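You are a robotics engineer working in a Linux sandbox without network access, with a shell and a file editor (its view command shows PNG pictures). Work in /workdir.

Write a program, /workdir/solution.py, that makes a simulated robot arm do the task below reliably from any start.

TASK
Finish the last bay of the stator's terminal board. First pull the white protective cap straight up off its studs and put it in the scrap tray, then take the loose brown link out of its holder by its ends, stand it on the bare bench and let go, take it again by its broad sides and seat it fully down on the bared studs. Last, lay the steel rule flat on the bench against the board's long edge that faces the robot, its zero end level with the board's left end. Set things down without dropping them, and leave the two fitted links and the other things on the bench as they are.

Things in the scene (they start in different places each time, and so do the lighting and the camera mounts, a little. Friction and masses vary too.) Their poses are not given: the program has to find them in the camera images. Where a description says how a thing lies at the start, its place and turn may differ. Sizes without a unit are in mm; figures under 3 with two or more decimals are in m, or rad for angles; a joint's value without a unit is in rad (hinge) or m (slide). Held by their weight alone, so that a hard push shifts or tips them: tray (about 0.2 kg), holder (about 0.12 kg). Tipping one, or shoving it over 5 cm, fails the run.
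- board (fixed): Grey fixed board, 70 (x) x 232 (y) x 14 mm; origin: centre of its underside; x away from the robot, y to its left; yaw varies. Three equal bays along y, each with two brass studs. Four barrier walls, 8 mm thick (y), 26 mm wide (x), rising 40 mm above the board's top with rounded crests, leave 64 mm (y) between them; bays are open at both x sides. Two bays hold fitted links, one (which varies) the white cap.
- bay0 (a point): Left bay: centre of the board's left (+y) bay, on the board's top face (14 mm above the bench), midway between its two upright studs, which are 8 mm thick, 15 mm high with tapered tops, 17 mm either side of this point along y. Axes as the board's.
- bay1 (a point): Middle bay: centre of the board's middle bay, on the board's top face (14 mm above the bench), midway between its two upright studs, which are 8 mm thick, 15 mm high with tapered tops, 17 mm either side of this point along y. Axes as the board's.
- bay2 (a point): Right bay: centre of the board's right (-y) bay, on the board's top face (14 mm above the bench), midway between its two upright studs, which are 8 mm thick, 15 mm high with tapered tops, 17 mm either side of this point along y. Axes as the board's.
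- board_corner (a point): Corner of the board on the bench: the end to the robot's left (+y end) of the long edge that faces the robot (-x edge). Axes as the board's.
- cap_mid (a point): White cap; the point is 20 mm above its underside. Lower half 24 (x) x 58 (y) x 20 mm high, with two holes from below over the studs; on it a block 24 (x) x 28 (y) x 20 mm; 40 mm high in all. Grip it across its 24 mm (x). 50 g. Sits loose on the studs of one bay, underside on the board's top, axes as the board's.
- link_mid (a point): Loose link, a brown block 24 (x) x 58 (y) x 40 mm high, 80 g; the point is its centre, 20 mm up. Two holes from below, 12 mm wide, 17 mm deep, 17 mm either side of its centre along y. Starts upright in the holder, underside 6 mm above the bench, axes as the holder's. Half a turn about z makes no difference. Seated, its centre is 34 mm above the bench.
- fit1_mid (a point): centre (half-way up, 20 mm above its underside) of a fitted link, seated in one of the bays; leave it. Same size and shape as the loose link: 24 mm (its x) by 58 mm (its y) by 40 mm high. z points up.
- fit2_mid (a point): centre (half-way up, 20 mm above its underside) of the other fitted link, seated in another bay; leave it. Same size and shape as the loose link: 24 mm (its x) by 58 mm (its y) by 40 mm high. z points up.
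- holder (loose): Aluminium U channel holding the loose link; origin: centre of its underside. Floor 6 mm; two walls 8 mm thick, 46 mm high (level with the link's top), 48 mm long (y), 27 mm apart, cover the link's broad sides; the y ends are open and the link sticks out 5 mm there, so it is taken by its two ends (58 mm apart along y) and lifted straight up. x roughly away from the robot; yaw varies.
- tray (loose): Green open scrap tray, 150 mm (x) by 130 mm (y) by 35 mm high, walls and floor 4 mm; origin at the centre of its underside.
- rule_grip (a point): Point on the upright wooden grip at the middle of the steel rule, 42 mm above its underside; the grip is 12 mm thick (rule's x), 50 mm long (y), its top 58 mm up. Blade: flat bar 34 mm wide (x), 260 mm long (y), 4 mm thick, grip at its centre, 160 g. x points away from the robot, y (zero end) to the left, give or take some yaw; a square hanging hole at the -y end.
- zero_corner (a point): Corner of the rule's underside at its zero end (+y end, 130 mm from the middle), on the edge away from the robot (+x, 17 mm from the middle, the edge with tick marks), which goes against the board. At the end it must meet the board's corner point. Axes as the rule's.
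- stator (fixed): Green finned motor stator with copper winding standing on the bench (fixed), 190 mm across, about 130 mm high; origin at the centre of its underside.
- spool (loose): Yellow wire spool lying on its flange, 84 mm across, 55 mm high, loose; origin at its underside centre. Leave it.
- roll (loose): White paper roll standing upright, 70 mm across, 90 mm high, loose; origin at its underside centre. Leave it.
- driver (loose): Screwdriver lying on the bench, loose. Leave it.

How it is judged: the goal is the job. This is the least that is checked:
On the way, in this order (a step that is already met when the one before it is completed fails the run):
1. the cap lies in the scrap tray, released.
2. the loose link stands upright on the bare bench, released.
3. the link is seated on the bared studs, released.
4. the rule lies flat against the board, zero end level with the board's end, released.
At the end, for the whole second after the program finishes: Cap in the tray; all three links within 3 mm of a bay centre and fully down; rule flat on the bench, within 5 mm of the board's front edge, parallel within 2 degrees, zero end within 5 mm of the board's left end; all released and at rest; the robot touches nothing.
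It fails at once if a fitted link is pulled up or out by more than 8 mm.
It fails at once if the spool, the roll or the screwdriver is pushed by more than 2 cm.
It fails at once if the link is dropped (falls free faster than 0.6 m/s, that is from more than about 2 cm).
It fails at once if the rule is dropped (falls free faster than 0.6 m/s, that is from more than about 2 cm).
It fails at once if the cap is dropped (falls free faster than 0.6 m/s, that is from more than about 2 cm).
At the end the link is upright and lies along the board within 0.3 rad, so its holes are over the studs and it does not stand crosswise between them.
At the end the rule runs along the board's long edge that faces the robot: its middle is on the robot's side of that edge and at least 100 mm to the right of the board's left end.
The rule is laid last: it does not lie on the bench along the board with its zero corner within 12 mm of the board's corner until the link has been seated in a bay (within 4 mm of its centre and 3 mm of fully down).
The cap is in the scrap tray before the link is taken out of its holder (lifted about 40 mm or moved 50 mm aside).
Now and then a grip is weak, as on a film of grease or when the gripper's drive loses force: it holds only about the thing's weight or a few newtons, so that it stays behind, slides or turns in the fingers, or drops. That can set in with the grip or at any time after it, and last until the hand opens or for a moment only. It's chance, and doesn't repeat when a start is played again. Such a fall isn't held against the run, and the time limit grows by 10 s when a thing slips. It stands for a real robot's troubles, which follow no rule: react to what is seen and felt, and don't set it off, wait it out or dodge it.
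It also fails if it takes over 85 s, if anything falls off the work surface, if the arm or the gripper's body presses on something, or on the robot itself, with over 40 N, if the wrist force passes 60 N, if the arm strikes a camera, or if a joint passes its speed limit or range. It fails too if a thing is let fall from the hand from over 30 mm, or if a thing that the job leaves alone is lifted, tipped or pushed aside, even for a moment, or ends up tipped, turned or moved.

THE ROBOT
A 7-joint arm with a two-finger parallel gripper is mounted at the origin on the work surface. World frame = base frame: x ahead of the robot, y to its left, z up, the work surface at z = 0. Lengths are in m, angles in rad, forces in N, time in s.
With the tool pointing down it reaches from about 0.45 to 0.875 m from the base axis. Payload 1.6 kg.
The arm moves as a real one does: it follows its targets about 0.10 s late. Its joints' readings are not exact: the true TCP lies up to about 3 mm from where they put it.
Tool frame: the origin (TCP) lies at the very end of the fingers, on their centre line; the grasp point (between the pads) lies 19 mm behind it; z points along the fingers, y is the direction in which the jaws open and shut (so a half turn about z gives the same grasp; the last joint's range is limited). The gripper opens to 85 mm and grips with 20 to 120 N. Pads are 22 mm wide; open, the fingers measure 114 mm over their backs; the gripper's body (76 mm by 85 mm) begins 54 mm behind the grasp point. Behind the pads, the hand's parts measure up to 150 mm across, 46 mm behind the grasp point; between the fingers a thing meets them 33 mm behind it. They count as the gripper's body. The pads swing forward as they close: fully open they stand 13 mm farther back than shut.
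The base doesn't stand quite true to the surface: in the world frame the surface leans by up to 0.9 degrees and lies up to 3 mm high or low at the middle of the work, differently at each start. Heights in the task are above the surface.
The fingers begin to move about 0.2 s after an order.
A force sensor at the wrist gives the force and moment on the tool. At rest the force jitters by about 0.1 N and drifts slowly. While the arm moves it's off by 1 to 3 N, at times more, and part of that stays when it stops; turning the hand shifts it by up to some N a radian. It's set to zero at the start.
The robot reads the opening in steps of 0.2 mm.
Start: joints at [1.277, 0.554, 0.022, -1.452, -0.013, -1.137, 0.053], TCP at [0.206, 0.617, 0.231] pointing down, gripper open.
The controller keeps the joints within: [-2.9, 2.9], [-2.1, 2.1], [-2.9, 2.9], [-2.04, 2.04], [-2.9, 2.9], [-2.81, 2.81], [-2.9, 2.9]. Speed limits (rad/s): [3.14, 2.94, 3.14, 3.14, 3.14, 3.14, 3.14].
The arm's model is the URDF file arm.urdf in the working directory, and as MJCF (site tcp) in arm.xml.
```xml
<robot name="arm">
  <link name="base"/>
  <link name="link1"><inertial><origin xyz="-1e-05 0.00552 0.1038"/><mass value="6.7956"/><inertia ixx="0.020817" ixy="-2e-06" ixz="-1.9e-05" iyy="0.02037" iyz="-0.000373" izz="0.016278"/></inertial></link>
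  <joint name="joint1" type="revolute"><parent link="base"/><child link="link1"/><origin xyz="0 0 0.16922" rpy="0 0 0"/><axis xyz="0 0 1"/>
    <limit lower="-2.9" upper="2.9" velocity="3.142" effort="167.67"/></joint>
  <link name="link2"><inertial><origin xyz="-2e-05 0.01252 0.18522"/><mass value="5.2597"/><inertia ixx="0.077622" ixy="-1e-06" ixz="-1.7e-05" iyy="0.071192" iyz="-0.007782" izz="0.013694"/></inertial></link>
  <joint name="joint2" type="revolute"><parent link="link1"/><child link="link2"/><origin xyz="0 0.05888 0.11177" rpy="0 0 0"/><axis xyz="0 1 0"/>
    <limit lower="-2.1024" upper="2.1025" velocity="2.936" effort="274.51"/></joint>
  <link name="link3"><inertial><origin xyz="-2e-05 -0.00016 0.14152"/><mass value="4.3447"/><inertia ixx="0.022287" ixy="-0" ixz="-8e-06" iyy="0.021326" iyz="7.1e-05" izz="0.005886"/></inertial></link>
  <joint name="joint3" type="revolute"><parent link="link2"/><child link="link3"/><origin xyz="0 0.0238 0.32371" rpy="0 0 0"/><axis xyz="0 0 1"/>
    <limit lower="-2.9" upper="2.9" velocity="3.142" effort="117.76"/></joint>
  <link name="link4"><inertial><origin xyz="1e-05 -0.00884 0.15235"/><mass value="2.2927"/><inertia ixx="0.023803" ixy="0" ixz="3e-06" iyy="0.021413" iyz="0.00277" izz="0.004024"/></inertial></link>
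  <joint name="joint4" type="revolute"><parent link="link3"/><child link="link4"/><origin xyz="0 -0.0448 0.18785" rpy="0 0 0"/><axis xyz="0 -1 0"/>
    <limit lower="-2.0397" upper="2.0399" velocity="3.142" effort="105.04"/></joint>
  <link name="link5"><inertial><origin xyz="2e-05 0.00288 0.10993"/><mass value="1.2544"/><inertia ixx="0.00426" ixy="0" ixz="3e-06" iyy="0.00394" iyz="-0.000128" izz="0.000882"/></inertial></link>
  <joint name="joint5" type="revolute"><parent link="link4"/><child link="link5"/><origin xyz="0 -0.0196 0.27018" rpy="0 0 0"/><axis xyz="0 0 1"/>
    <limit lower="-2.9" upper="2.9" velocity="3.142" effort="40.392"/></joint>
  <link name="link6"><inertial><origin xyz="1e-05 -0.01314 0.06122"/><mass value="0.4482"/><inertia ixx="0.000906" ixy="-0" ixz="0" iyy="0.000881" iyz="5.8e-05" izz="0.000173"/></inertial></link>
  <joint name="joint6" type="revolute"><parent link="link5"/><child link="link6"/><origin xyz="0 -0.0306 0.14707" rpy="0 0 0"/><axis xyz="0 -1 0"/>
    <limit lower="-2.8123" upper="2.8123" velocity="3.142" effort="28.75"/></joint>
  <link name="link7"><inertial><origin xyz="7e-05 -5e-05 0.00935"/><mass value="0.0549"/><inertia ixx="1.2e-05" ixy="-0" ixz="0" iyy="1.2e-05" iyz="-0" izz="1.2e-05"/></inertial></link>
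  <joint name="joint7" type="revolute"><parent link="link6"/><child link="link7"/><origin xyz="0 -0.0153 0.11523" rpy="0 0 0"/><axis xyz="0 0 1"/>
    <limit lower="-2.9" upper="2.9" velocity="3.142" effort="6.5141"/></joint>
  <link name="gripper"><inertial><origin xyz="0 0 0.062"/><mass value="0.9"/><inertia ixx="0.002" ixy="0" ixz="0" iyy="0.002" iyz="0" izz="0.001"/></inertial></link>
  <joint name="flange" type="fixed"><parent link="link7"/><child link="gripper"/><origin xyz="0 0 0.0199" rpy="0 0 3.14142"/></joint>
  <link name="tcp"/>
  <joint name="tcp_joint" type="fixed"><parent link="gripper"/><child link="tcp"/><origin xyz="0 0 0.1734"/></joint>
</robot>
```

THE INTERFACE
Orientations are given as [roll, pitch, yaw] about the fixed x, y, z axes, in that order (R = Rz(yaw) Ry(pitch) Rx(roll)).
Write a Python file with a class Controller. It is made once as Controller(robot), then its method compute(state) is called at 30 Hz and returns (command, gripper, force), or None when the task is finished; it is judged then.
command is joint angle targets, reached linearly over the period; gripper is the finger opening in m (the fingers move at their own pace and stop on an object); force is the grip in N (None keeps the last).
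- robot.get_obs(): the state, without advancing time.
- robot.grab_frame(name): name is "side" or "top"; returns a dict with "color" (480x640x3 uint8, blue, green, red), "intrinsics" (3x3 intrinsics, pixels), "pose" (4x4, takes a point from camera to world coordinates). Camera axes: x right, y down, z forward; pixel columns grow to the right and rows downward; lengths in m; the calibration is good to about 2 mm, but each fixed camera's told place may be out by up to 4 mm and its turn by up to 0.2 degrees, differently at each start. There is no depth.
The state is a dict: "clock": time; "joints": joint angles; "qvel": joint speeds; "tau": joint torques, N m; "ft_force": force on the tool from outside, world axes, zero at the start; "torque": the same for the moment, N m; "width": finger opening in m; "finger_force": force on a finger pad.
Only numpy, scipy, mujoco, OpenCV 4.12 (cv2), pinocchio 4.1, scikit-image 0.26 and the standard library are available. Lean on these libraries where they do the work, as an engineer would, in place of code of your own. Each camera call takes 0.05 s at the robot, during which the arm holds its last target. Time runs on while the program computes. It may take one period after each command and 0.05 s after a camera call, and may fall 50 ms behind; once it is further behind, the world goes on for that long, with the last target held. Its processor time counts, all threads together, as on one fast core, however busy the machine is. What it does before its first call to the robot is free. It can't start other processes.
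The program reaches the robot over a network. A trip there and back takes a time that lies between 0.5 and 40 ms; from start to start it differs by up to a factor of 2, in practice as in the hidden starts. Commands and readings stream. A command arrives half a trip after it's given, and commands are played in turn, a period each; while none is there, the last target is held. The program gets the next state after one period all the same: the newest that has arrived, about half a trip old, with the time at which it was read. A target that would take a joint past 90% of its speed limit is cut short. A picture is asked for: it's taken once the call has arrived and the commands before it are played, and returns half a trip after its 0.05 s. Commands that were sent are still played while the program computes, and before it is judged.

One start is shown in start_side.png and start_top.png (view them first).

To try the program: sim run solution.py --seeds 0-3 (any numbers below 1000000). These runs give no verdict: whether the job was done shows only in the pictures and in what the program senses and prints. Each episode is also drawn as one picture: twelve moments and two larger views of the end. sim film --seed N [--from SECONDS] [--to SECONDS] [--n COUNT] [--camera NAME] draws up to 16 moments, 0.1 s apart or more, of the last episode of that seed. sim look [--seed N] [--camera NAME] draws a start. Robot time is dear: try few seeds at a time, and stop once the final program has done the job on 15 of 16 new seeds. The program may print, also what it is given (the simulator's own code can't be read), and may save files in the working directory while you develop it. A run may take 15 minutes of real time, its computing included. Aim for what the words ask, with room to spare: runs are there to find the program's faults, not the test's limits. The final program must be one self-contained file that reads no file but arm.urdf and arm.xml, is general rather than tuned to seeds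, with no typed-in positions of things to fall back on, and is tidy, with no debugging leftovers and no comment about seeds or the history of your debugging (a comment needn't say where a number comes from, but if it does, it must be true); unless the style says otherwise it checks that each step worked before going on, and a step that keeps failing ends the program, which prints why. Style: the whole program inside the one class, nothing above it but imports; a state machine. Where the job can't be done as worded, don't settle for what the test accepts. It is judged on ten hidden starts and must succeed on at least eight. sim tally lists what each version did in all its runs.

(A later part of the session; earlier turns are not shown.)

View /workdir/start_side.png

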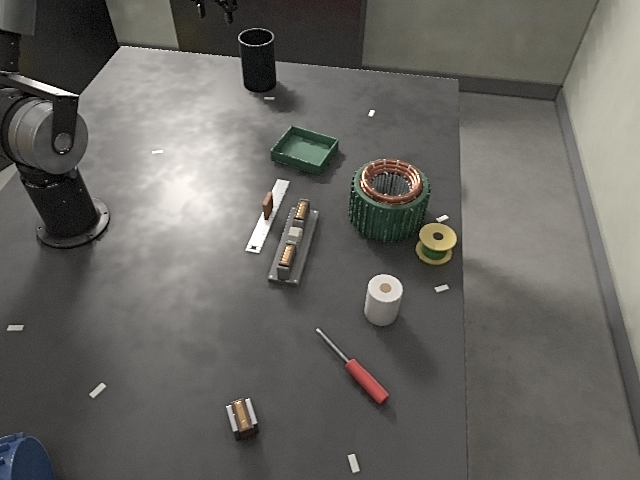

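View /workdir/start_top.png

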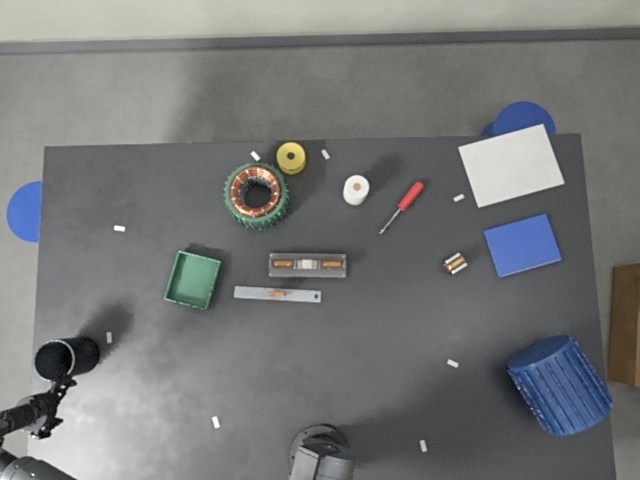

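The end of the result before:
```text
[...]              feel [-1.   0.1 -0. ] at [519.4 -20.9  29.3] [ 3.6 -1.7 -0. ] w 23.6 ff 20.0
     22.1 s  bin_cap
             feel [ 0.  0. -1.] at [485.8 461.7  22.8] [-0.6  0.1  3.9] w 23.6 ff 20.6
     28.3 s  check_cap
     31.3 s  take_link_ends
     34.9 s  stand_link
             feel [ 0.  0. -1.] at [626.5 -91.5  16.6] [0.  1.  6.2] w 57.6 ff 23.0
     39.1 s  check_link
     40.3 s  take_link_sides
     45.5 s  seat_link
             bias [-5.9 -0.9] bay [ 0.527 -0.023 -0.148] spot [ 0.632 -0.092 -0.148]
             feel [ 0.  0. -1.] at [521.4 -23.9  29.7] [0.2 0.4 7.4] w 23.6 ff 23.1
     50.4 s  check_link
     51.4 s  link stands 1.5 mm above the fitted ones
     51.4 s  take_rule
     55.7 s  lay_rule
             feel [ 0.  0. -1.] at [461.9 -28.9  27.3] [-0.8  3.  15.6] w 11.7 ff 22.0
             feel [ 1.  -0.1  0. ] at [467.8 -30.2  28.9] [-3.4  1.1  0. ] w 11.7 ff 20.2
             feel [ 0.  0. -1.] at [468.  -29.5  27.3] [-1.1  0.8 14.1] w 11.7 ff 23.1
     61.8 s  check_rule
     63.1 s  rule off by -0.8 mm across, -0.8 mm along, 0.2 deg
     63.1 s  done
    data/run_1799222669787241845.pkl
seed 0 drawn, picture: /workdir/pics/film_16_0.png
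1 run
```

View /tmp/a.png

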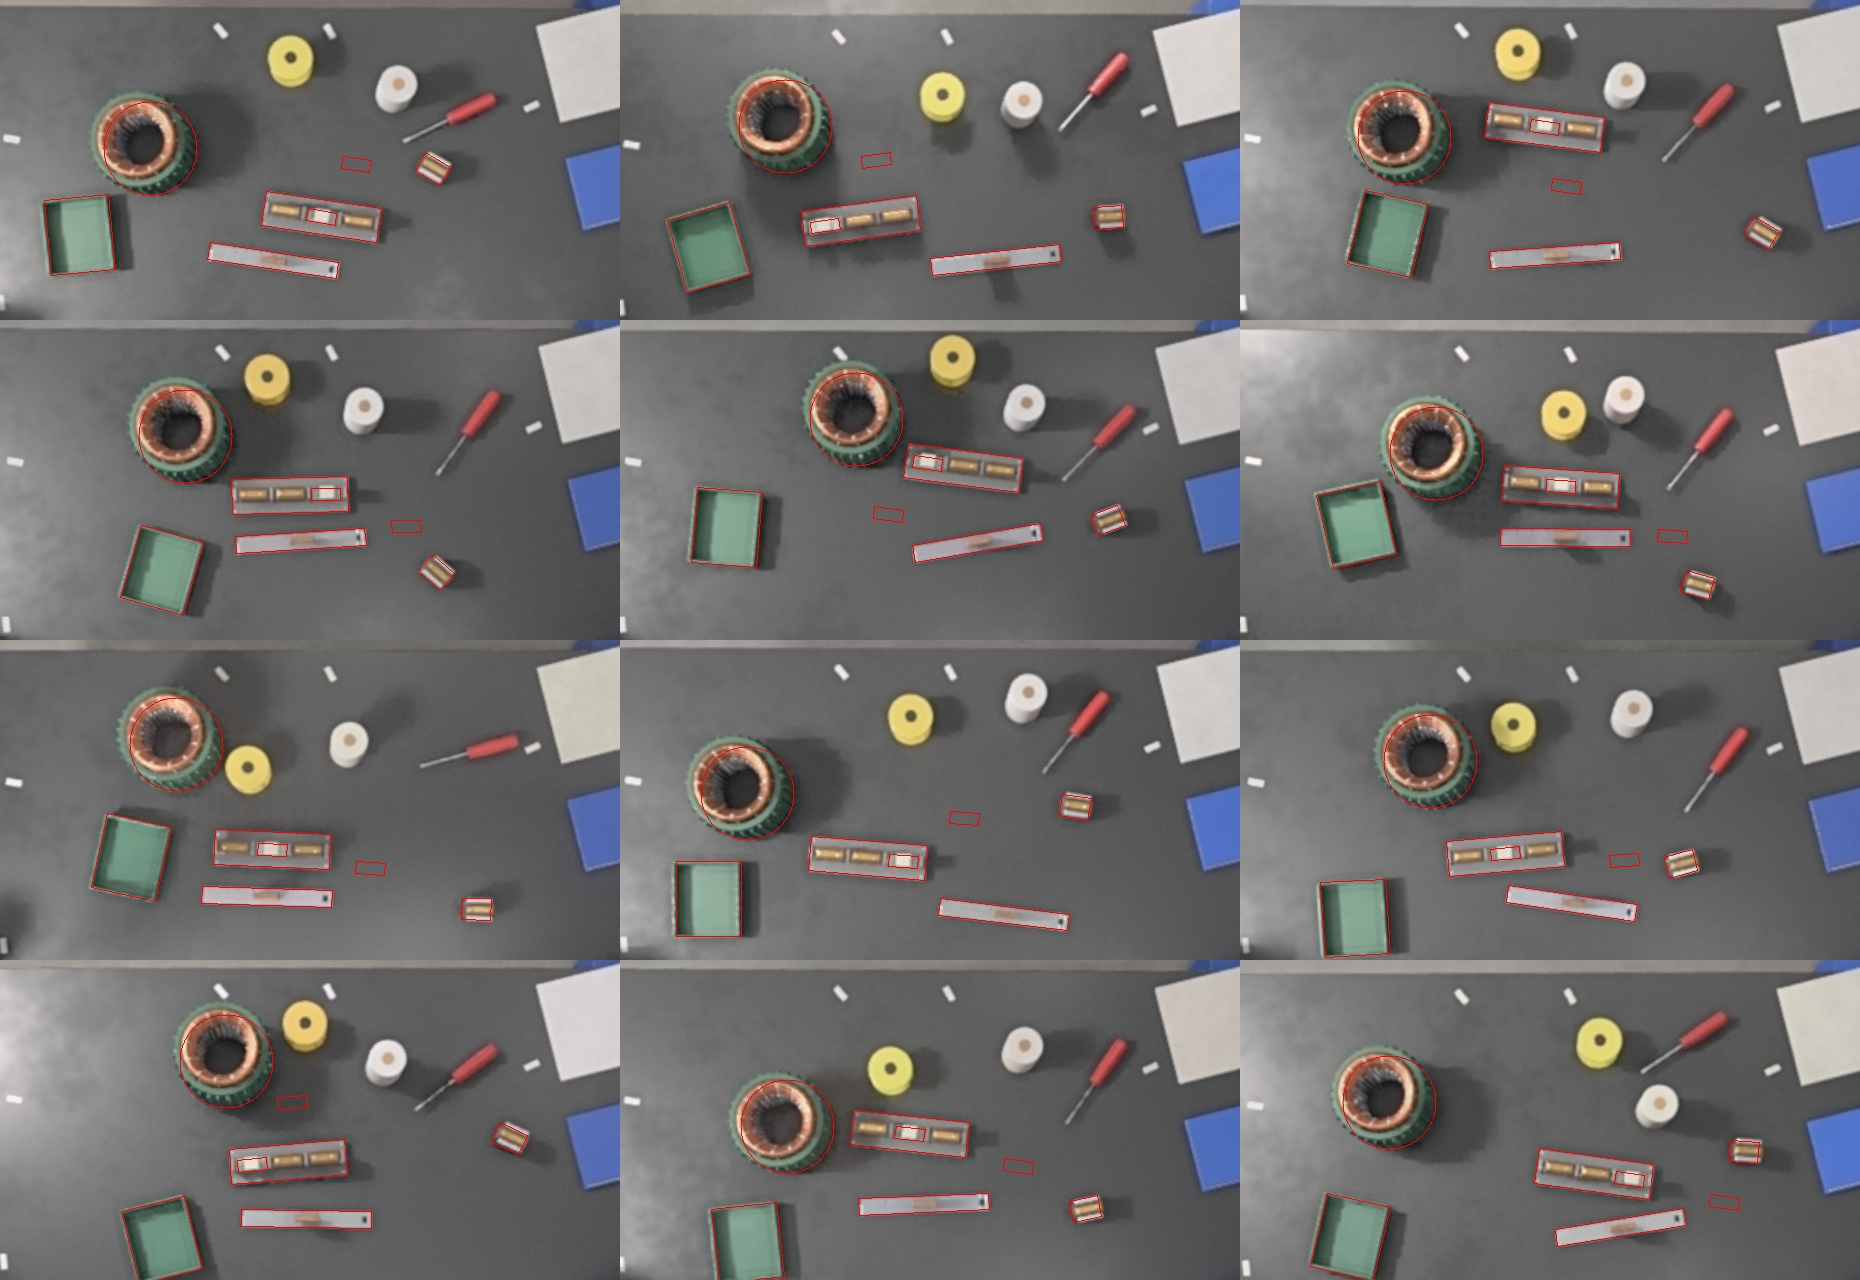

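```bash
cd /workdir; cat > lg.py <<'E'
import pickle,sys,numpy as np,glob
np.set_printoptions(precision=1,suppress=True,linewidth=200)
f=sys.argv[1]; f=sorted(glob.glob('data/run_*'))[-1] if f=='-' else glob.glob('data/run_*'+f+'*')[0]
a,b,k=float(sys.argv[2]),float(sys.argv[3]),int(sys.argv[4])
for i,(s,st,p,x,o) in enumerate(pickle.load(open(f,'rb'))['log']):
    if a<=st['clock']<=b and i%k==0: print(s,'%.2f'%st['clock'],p*1e3,x*1e3,'F',st['ft_force'],'T',st['torque']*10,'w %.1f %.1f ff %.1f'%(o*1e3,st['width']*1e3,st['finger_force']))
E
python lg.py - 0 23 6
```

View /workdir/pics/film_16_0.png

```text
take_cap 0.00 [205.4 616.2 230.4] [205.4 616.2 230.4] F [0. 0. 0.] T [-0. -0. -0.] w 54.0 85.3 ff 0.0
take_cap 0.33 [206.4 615.6 230.4] [205.3 616.  229.9] F [-0.1 -0.  -0. ] T [-0.1  0.1 -0. ] w 54.0 85.3 ff 0.0
take_cap 0.53 [211.4 613.1 230. ] [206.3 615.5 229.7] F [-0.3  0.4 -0.5] T [-0.1  0.2  0.2] w 54.0 61.5 ff 0.0
take_cap 0.73 [222.8 607.  229. ] [213.8 611.8 229.6] F [-0.7 -0.2 -0.1] T [ 0.   0.  -0.1] w 54.0 54.1 ff 0.0
take_cap 0.93 [241.7 596.4 227.5] [227.8 604.3 228.6] F [-0.2 -0.1 -0.9] T [0.2 0.1 0. ] w 54.0 54.1 ff 0.0
take_cap 1.13 [268.3 579.9 225.2] [249.4 591.8 227. ] F [ 0.6  0.6 -0.2] T [ 0.2 -0.1  0. ] w 54.0 54.1 ff 0.0
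take_cap 1.33 [301.6 556.5 222.3] [278.2 573.3 225.2] F [-0.6  0.2 -0.4] T [ 0.  -0.2  0.1] w 54.0 54.1 ff 0.0
take_cap 1.53 [339.7 525.4 218.6] [313.2 547.7 222.2] F [ 0.3  0.5 -0.5] T [-0.1 -0.2  0. ] w 54.0 54.1 ff 0.0
take_cap 1.73 [380.1 486.4 214.5] [352.2 514.2 218.3] F [ 2.3  0.3 -0. ] T [ 0.  -0.5 -0. ] w 54.0 54.1 ff 0.0
take_cap 1.93 [419.8 439.7 209.8] [392.6 472.8 214. ] F [ 3.1 -1.   0.5] T [-0.2 -0.7 -0.2] w 54.0 54.1 ff 0.0
take_cap 2.13 [456.2 386.5 204.9] [431.6 424.  209.3] F [ 1.6 -1.5  0.8] T [-0.5 -0.9 -0.2] w 54.0 54.1 ff 0.0
take_cap 2.33 [487.  328.9 199.8] [466.5 369.3 204.3] F [ 2.8 -0.8  0.3] T [-0.8 -0.8 -0.4] w 54.0 54.1 ff 0.0
take_cap 2.53 [510.7 269.5 194.7] [495.3 310.8 199.2] F [-0.2 -3.5  0.3] T [-1.1 -0.9 -0.2] w 54.0 54.1 ff 0.0
take_cap 2.73 [526.9 211.  189.8] [516.7 251.3 194.2] F [ 3.1 -2.8 -1.6] T [-1.3 -0.8 -0.3] w 54.0 54.1 ff 0.0
take_cap 2.93 [536.1 156.  185.3] [530.7 193.5 189.3] F [ 1.9 -3.8  0.2] T [-1.5 -0.7 -0.5] w 54.0 54.1 ff 0.0
take_cap 3.13 [539.6 107.  181.2] [538.  140.1 184.9] F [ 1.1 -4.8 -0.1] T [-1.9 -0.5 -0.5] w 54.0 54.1 ff 0.0
take_cap 3.33 [539.1  65.4 177.6] [540.6  92.9 180.9] F [ 1.4 -6.  -0.7] T [-1.7 -0.3 -0.5] w 54.0 54.1 ff 0.0
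take_cap 3.53 [536.3  32.2 174.8] [538.7  54.1 177.1] F [ 1.2 -5.4 -1.3] T [-1.9 -0.1 -0.5] w 54.0 54.1 ff 0.0
take_cap 3.73 [532.9   7.5 172.7] [535.4  23.7 174.1] F [-0.1 -5.7  0.1] T [-1.8  0.1 -0.5] w 54.0 54.1 ff 0.0
take_cap 3.93 [530.   -8.9 171.2] [532.    1.8 172.1] F [-0.8 -5.2 -0.7] T [-1.9  0.2 -0.5] w 54.0 54.1 ff 0.0
take_cap 4.13 [528.  -18.2 170.4] [529.3 -12.3 170.9] F [-0.4 -6.8 -0.2] T [-1.8  0.2 -0.6] w 54.0 54.1 ff 0.0
take_cap 4.33 [527.2 -22.  170.1] [527.8 -19.6 170.3] F [-0.8 -5.5 -0.1] T [-2.   0.2 -0.6] w 54.0 54.1 ff 0.0
take_cap 4.53 [527.1 -22.5 170. ] [527.2 -22.1 170. ] F [-0.5 -5.3 -0.1] T [-1.8  0.2 -0.7] w 54.0 54.1 ff 0.0
take_cap 4.73 [527.1 -22.5 150.7] [527.  -22.  168.8] F [-0.5 -5.6  1.1] T [-1.7  0.4 -0.5] w 54.0 54.1 ff 0.0
take_cap 4.93 [527.1 -22.5 107.2] [527.7 -21.8 137.9] F [ 0.2 -4.6  0.7] T [-1.7  0.2 -0.6] w 54.0 54.1 ff 0.0
take_cap 5.13 [527.1 -22.5 100. ] [525.4 -23.3 100.6] F [-1.5 -5.8 -2.1] T [-1.8  0.4 -0.5] w 54.0 54.1 ff 0.0
take_cap 5.33 [527.1 -22.5 100. ] [526.8 -22.9  99.9] F [-0.6 -5.5 -0.2] T [-1.8  0.4 -0.4] w 54.0 54.1 ff 0.0
take_cap 5.53 [527.1 -22.5  93. ] [527.8 -22.4 100.4] F [-0.5 -5.7  0.3] T [-1.7  0.2 -0.5] w 54.0 54.1 ff 0.0
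take_cap 5.73 [527.1 -22.5  73.6] [527.8 -22.2  89.7] F [ 0.  -5.8  1.1] T [-1.7  0.2 -0.4] w 54.0 54.1 ff 0.0
take_cap 5.93 [527.1 -22.5  49. ] [527.2 -22.6  65.8] F [ 0.3 -5.2  0.7] T [-1.7  0.2 -0.5] w 54.0 54.1 ff 0.0
take_cap 6.13 [527.1 -22.5  35.5] [526.5 -23.2  43.2] F [-1.  -5.6 -0.3] T [-1.8  0.3 -0.6] w 54.0 54.1 ff 0.0
take_cap 6.33 [527.1 -22.5  29.1] [527.1 -22.7  33.1] F [-0.9 -5.7  0.3] T [-1.6  0.3 -0.4] w 54.0 54.1 ff 0.0
take_cap 6.53 [527.1 -22.5  29. ] [527.1 -22.6  29.2] F [-0.8 -5.6  0.1] T [-1.8  0.2 -0.5] w 54.0 54.1 ff 0.0
take_cap 6.73 [527.1 -22.5  29. ] [527.2 -22.6  29.1] F [-0.5 -5.5  0.2] T [-1.8  0.3 -0.5] w 50.0 54.1 ff 0.0
take_cap 6.93 [527.1 -22.5  29. ] [527.2 -22.5  29.1] F [-0.6 -5.4  0.1] T [-1.8  0.2 -0.6] w 44.0 51.3 ff 0.0
take_cap 7.13 [527.1 -22.5  29. ] [527.2 -22.5  29.1] F [-0.8 -5.4  0.1] T [-1.8  0.3 -0.6] w 38.0 45.4 ff 0.0
take_cap 7.33 [527.1 -22.5  29. ] [527.2 -22.4  29. ] F [-0.6 -5.3 -0.1] T [-1.7  0.2 -0.5] w 32.0 39.3 ff 0.0
take_cap 7.53 [527.1 -22.5  29. ] [527.1 -22.4  29. ] F [-0.5 -5.6 -0.1] T [-1.9  0.2 -0.5] w 26.0 33.3 ff 0.0
take_cap 7.73 [526.2 -22.4  29. ] [525.3 -22.2  28.8] F [-8.4 -4.   5.8] T [ 0.5 13.6 -0.1] w 20.0 27.4 ff 3.2
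take_cap 7.93 [524.7 -22.2  29. ] [523.6 -22.1  28.4] F [-5.3 -1.5 11.4] T [ 4.8 10.2  0.1] w 14.0 23.8 ff 20.1
take_cap 8.13 [524.5 -22.1  29. ] [523.4 -22.5  28.4] F [-2.8 -1.4  8.4] T [ 5.8  5.8 -0.1] w 0.0 23.8 ff 19.9
take_cap 8.33 [526.  -22.4  29. ] [523.4 -22.5  28.4] F [-2.7 -1.4  8.7] T [5.9 5.8 0. ] w 0.0 23.8 ff 19.9
take_cap 8.53 [523.8 -22.1  29. ] [523.5 -22.5  28.4] F [-7.  -4.3  8.2] T [ 0.3 13.8  0.1] w 0.0 23.8 ff 19.9
take_cap 8.73 [524.2 -22.1  29. ] [523.3 -22.6  28.4] F [-1.3 -2.4  7. ] T [ 4.2  2.8 -0.3] w 0.0 23.8 ff 19.7
take_cap 8.93 [526.6 -22.5  29. ] [523.3 -22.6  28.4] F [-4.6 -4.1  4.5] T [ 1.1  8.2 -0. ] w 0.0 23.8 ff 19.4
take_cap 9.13 [523.8 -22.1  29. ] [523.4 -22.5  28.4] F [-2.8 -2.3  8.2] T [ 4.5  5.5 -0.3] w 0.0 23.8 ff 20.0
take_cap 9.33 [525.  -22.2  29. ] [523.3 -22.6  28.4] F [-2.3 -2.4  6.8] T [ 4.3  4.3 -0.2] w 0.0 23.8 ff 19.8
take_cap 9.53 [523.8 -22.1  29. ] [523.5 -22.4  28.4] F [-7.2 -5.6  3.9] T [-1.4 13.9  0.4] w 0.0 23.8 ff 19.6
take_cap 9.73 [523.8 -22.1  29. ] [523.4 -22.5  28.4] F [-2.9 -2.7  6. ] T [ 4.   5.4 -0.1] w 0.0 23.6 ff 19.8
take_cap 9.93 [525.8 -22.3  29. ] [523.4 -22.5  28.4] F [-2.9 -2.6  6.4] T [ 4.2  5.3 -0.3] w 0.0 23.6 ff 19.8
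take_cap 10.13 [523.8 -22.1  29. ] [523.5 -22.4  28.4] F [-4.8 -4.5  6.6] T [0.8 9.6 0.1] w 0.0 23.8 ff 20.0
take_cap 10.33 [524.6 -22.2  29. ] [523.4 -22.5  28.4] F [-3.  -2.5  6.3] T [ 4.4  5.8 -0.2] w 0.0 23.6 ff 19.8
take_cap 10.53 [523.8 -22.1  29. ] [523.5 -22.5  28.5] F [-7.  -5.3  3. ] T [-0.6 13.5  0.3] w 0.0 23.6 ff 19.5
take_cap 10.73 [523.8 -22.1  29. ] [523.4 -22.5  28.4] F [-3.2 -2.7  5.7] T [ 4.2  6.2 -0.1] w 0.0 23.6 ff 19.8
take_cap 10.93 [525.8 -22.3  29. ] [523.4 -22.5  28.4] F [-3.1 -2.5  6.3] T [ 4.5  6.  -0.1] w 0.0 23.6 ff 19.9
take_cap 11.13 [523.9 -22.1  29. ] [523.5 -22.4  28.4] F [-5.2 -4.7  6.6] T [ 0.8 10.   0.1] w 0.0 23.6 ff 20.0
take_cap 11.33 [524.6 -22.2  29. ] [523.4 -22.5  28.4] F [-3.4 -2.5  6.1] T [ 4.3  6.3 -0.2] w 0.0 23.6 ff 19.9
take_cap 11.53 [523.8 -22.1  29. ] [523.5 -22.4  28.5] F [-7.5 -5.3  2.9] T [-0.8 13.8  0.2] w 0.0 23.6 ff 19.6
take_cap 11.73 [523.8 -22.1  29. ] [523.4 -22.5  28.4] F [-3.2 -2.5  5.7] T [ 4.3  6.2 -0.2] w 0.0 23.6 ff 19.9
take_cap 11.93 [526.2 -22.4  29. ] [523.4 -22.5  28.5] F [-4.6 -2.9  5.2] T [ 3.6  9.  -0.3] w 0.0 23.6 ff 19.8
take_cap 12.13 [523.8 -22.1  29. ] [523.4 -22.5  28.4] F [-3.7 -3.   6.3] T [ 3.5  7.  -0.2] w 0.0 23.6 ff 20.0
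take_cap 12.33 [525.4 -22.3  29. ] [523.4 -22.5  28.4] F [-3.2 -2.3  6. ] T [ 4.5  6.3 -0.1] w 0.0 23.6 ff 19.9
take_cap 12.53 [523.8 -22.   29. ] [523.5 -22.4  28.4] F [-5.2 -4.5  5.2] T [ 0.4 10.   0.3] w 0.0 23.6 ff 19.8
take_cap 12.73 [524.6 -22.2  29. ] [523.4 -22.5  28.4] F [-3.3 -2.3  5.9] T [ 4.7  6.1 -0.2] w 0.0 23.6 ff 19.9
take_cap 12.93 [523.8 -22.1  29. ] [523.5 -22.5  28.5] F [-7.3 -5.1  2.5] T [-0.7 13.8  0.3] w 0.0 23.6 ff 19.5
take_cap 13.13 [523.8 -22.1  29. ] [523.4 -22.5  28.4] F [-3.5 -2.6  5.6] T [ 4.2  6.5 -0.1] w 0.0 23.6 ff 19.8
take_cap 13.33 [525.8 -22.3  29. ] [523.4 -22.5  28.4] F [-3.4 -2.3  5.9] T [ 4.5  6.5 -0.2] w 0.0 23.6 ff 19.9
take_cap 13.53 [523.8 -22.1  29. ] [523.4 -22.5  28.4] F [-4.  -3.1  7.2] T [3.  7.8 0.1] w 0.0 23.6 ff 20.1
take_cap 13.73 [525.  -22.2  29. ] [523.4 -22.5  28.4] F [-3.3 -2.3  5.9] T [ 4.6  6.4 -0.2] w 0.0 23.6 ff 19.9
take_cap 13.93 [523.8 -22.1  29. ] [523.5 -22.4  28.5] F [-7.3 -5.2  4.3] T [-0.8 14.   0.2] w 0.0 23.6 ff 19.7
take_cap 14.13 [524.2 -22.1  29. ] [523.4 -22.5  28.4] F [-3.4 -2.3  5.8] T [ 4.6  6.2 -0.1] w 0.0 23.6 ff 19.9
take_cap 14.33 [523.8 -22.1  29. ] [523.5 -22.5  28.5] F [-6.3 -3.8  3.4] T [ 1.8 12.   0.1] w 0.0 23.6 ff 19.6
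take_cap 14.53 [523.8 -22.1  29. ] [523.4 -22.5  28.4] F [-3.3 -2.5  5.6] T [ 4.2  6.5 -0.1] w 0.0 23.6 ff 19.9
take_cap 14.73 [525.8 -22.3  29. ] [523.4 -22.5  28.4] F [-3.3 -2.3  5.9] T [ 4.6  6.4 -0.2] w 0.0 23.6 ff 19.9
take_cap 14.93 [523.8 -22.1  29. ] [523.4 -22.5  28.4] F [-4.  -3.4  7. ] T [2.8 7.6 0.2] w 0.0 23.6 ff 20.0
take_cap 15.13 [525.  -22.2  29. ] [523.4 -22.5  28.4] F [-3.4 -2.3  5.9] T [ 4.7  6.4 -0.2] w 0.0 23.6 ff 19.9
take_cap 15.33 [523.8 -22.1  29. ] [523.5 -22.4  28.5] F [-7.4 -5.3  4.3] T [-0.7 14.1  0.2] w 0.0 23.6 ff 19.8
take_cap 15.53 [524.2 -22.1  29. ] [523.4 -22.5  28.4] F [-3.4 -2.4  5.8] T [ 4.6  6.3 -0.1] w 0.0 23.6 ff 19.9
take_cap 15.73 [523.8 -22.   29. ] [523.5 -22.5  28.5] F [-6.2 -3.9  3.4] T [ 1.8 11.9  0. ] w 0.0 23.6 ff 19.7
take_cap 15.93 [523.8 -22.   29. ] [523.4 -22.5  28.4] F [-3.5 -2.5  5.5] T [ 4.1  6.8 -0.1] w 0.0 23.6 ff 19.9
take_cap 16.13 [525.8 -22.3  29. ] [523.4 -22.5  28.4] F [-3.5 -2.2  5.6] T [ 4.9  6.3 -0.3] w 0.0 23.6 ff 19.9
take_cap 16.33 [523.8 -22.1  29. ] [523.5 -22.5  28.4] F [-4.2 -3.3  6.9] T [3. 8. 0.] w 0.0 23.6 ff 20.0
take_cap 16.53 [525.  -22.2  29. ] [523.4 -22.5  28.4] F [-3.7 -2.3  5.7] T [ 4.7  6.7 -0.1] w 0.0 23.6 ff 19.9
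take_cap 16.73 [523.8 -22.1  29. ] [523.5 -22.4  28.5] F [-7.7 -5.1  3.9] T [-0.7 14.6  0.3] w 0.0 23.6 ff 19.7
take_cap 16.93 [524.2 -22.1  29. ] [523.4 -22.5  28.5] F [-3.5 -2.3  5.5] T [ 4.7  6.8 -0.1] w 0.0 23.6 ff 19.9
take_cap 17.13 [523.8 -22.1  29. ] [523.5 -22.5  28.5] F [-6.7 -3.8  3.1] T [ 2.  12.5  0.2] w 0.0 23.6 ff 19.6
take_cap 17.33 [523.8 -22.1  29. ] [523.4 -22.5  28.5] F [-3.9 -2.6  5. ] T [ 4.   7.3 -0. ] w 0.0 23.6 ff 19.9
take_cap 17.53 [525.8 -22.3  29. ] [523.4 -22.5  28.4] F [-3.7 -2.3  5.1] T [ 4.8  7.1 -0.1] w 0.0 23.6 ff 19.9
take_cap 17.73 [523.8 -22.1  29. ] [523.5 -22.5  28.4] F [-4.5 -3.2  6.3] T [3.  8.5 0.1] w 0.0 23.6 ff 20.0
take_cap 17.93 [525.  -22.2  29. ] [523.4 -22.5  28.4] F [-3.9 -2.2  5.2] T [ 4.9  7.1 -0.1] w 0.0 23.6 ff 19.9
take_cap 18.13 [523.8 -22.1  29. ] [523.5 -22.4  28.5] F [-8.  -5.1  3.4] T [-0.5 15.1  0.3] w 0.0 23.6 ff 19.7
take_cap 18.33 [524.2 -22.1  29. ] [523.4 -22.5  28.5] F [-4.  -2.9  5.2] T [ 3.8  7.7 -0.2] w 0.0 23.6 ff 19.9
take_cap 18.53 [523.8 -22.1  29. ] [523.5 -22.5  28.5] F [-7.2 -4.3  3. ] T [ 1.2 13.5  0.2] w 0.0 23.6 ff 19.7
take_cap 18.73 [523.8 -22.1  29. ] [523.4 -22.4  28.4] F [-4.2 -2.7  4.7] T [ 3.7  7.9 -0.1] w 0.0 23.6 ff 19.9
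take_cap 18.93 [525.8 -22.3  29. ] [523.5 -22.5  28.5] F [-5.  -3.2  2.8] T [ 3.3  9.4 -0.2] w 0.0 23.6 ff 19.7
take_cap 19.13 [523.8 -22.1  29. ] [523.5 -22.4  28.5] F [-5.3 -4.1  1.9] T [ 1.4  9.9 -0.1] w 0.0 23.6 ff 19.8
take_cap 19.33 [525.  -22.2  29. ] [523.5 -22.4  28.5] F [-5.1 -4.1 -1.3] T [ 0.8  8.9 -0.1] w 0.0 23.6 ff 19.6
take_cap 19.53 [523.9 -22.1  29. ] [523.6 -22.3  28.6] F [-7.8 -5.3 -0.2] T [-1.4 14.7 -0.1] w 0.0 23.6 ff 19.8
take_cap 19.73 [523.4 -22.   29. ] [523.5 -22.3  28.7] F [-5.4 -4.2 -1.3] T [ 0.6  9.8 -0.2] w 0.0 23.6 ff 19.7
take_cap 19.93 [522.4 -21.8  29. ] [523.4 -22.3  28.9] F [-2.5 -5.2 -0.9] T [-1.6  4.  -0.3] w 0.0 23.6 ff 19.8
take_cap 20.13 [521.2 -21.7  29. ] [523.4 -22.   29.2] F [-0.8 -5.5 -0.3] T [-1.7  0.9 -0.6] w 0.0 23.6 ff 19.9
take_cap 20.33 [518.8 -21.3  29. ] [520.9 -21.6  29. ] F [-0.5 -5.5 -0.4] T [-1.7  0.2 -0.6] w 0.0 23.6 ff 19.9
take_cap 20.53 [519.  -21.3  29. ] [519.3 -21.3  29.1] F [ 3.4 -6.1 -1.3] T [-2.9 -7.1 -0.2] w 0.0 23.6 ff 19.9
take_cap 20.73 [519.  -21.3  29. ] [519.4 -20.9  29.3] F [ 2.2 -6.7 -0.7] T [-4.4 -5.1 -0.2] w 0.0 23.6 ff 20.1
take_cap 20.93 [520.5 -21.6  29. ] [519.6 -20.6  29.4] F [ 0.9 -7.3 -0.4] T [-5.1 -2.8 -0.5] w 0.0 23.6 ff 20.1
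take_cap 21.13 [521.4 -21.7  29. ] [519.8 -20.6  28.8] F [-0.6 -5.3 -0.4] T [-1.7  0.3 -0.4] w 0.0 23.6 ff 20.1
take_cap 21.33 [521.4 -21.7  33.1] [521.1 -21.3  29. ] F [-0.3 -5.3 -0.3] T [-1.7  0.2 -0.5] w 0.0 23.6 ff 20.1
take_cap 21.53 [521.4 -21.7  56.6] [520.2 -22.9  36.9] F [-1.4 -5.1 -0.9] T [-1.8  0.2 -0.5] w 0.0 23.6 ff 20.1
take_cap 21.73 [521.4 -21.7  86.5] [521.2 -22.9  65.9] F [-0.4 -5.1 -0.2] T [-1.7  0.2 -0.5] w 0.0 23.6 ff 20.1
take_cap 21.93 [521.4 -21.7  99.7] [521.9 -22.4  93.4] F [-0.4 -5.3  1.3] T [-1.8  0.3 -0.5] w 0.0 23.6 ff 20.1
bin_cap 22.13 [521.4 -21.7 100.2] [521.6 -21.9 100.2] F [-0.7 -5.5 -0.4] T [-1.8  0.3 -0.6] w 0.0 23.6 ff 20.1
bin_cap 22.33 [521.4 -21.7 126.9] [520.4 -22.3 102.4] F [-0.  -5.  -1.5] T [-1.7  0.1 -0.4] w 0.0 23.6 ff 20.1
bin_cap 22.53 [521.4 -21.7 166.6] [520.7 -22.1 139.3] F [-0.7 -5.1 -0.2] T [-1.8  0.2 -0.6] w 0.0 23.6 ff 20.1
bin_cap 22.73 [521.7 -20.9 170. ] [522.3 -21.4 170.4] F [-0.8 -5.4  1.1] T [-1.7  0.2 -0.5] w 0.0 23.6 ff 20.1
bin_cap 22.93 [528.   -4.4 170. ] [522.3 -18.9 169.6] F [-1.3 -5.3 -0.3] T [-2.2  0.4 -0.4] w 0.0 23.6 ff 20.1
```

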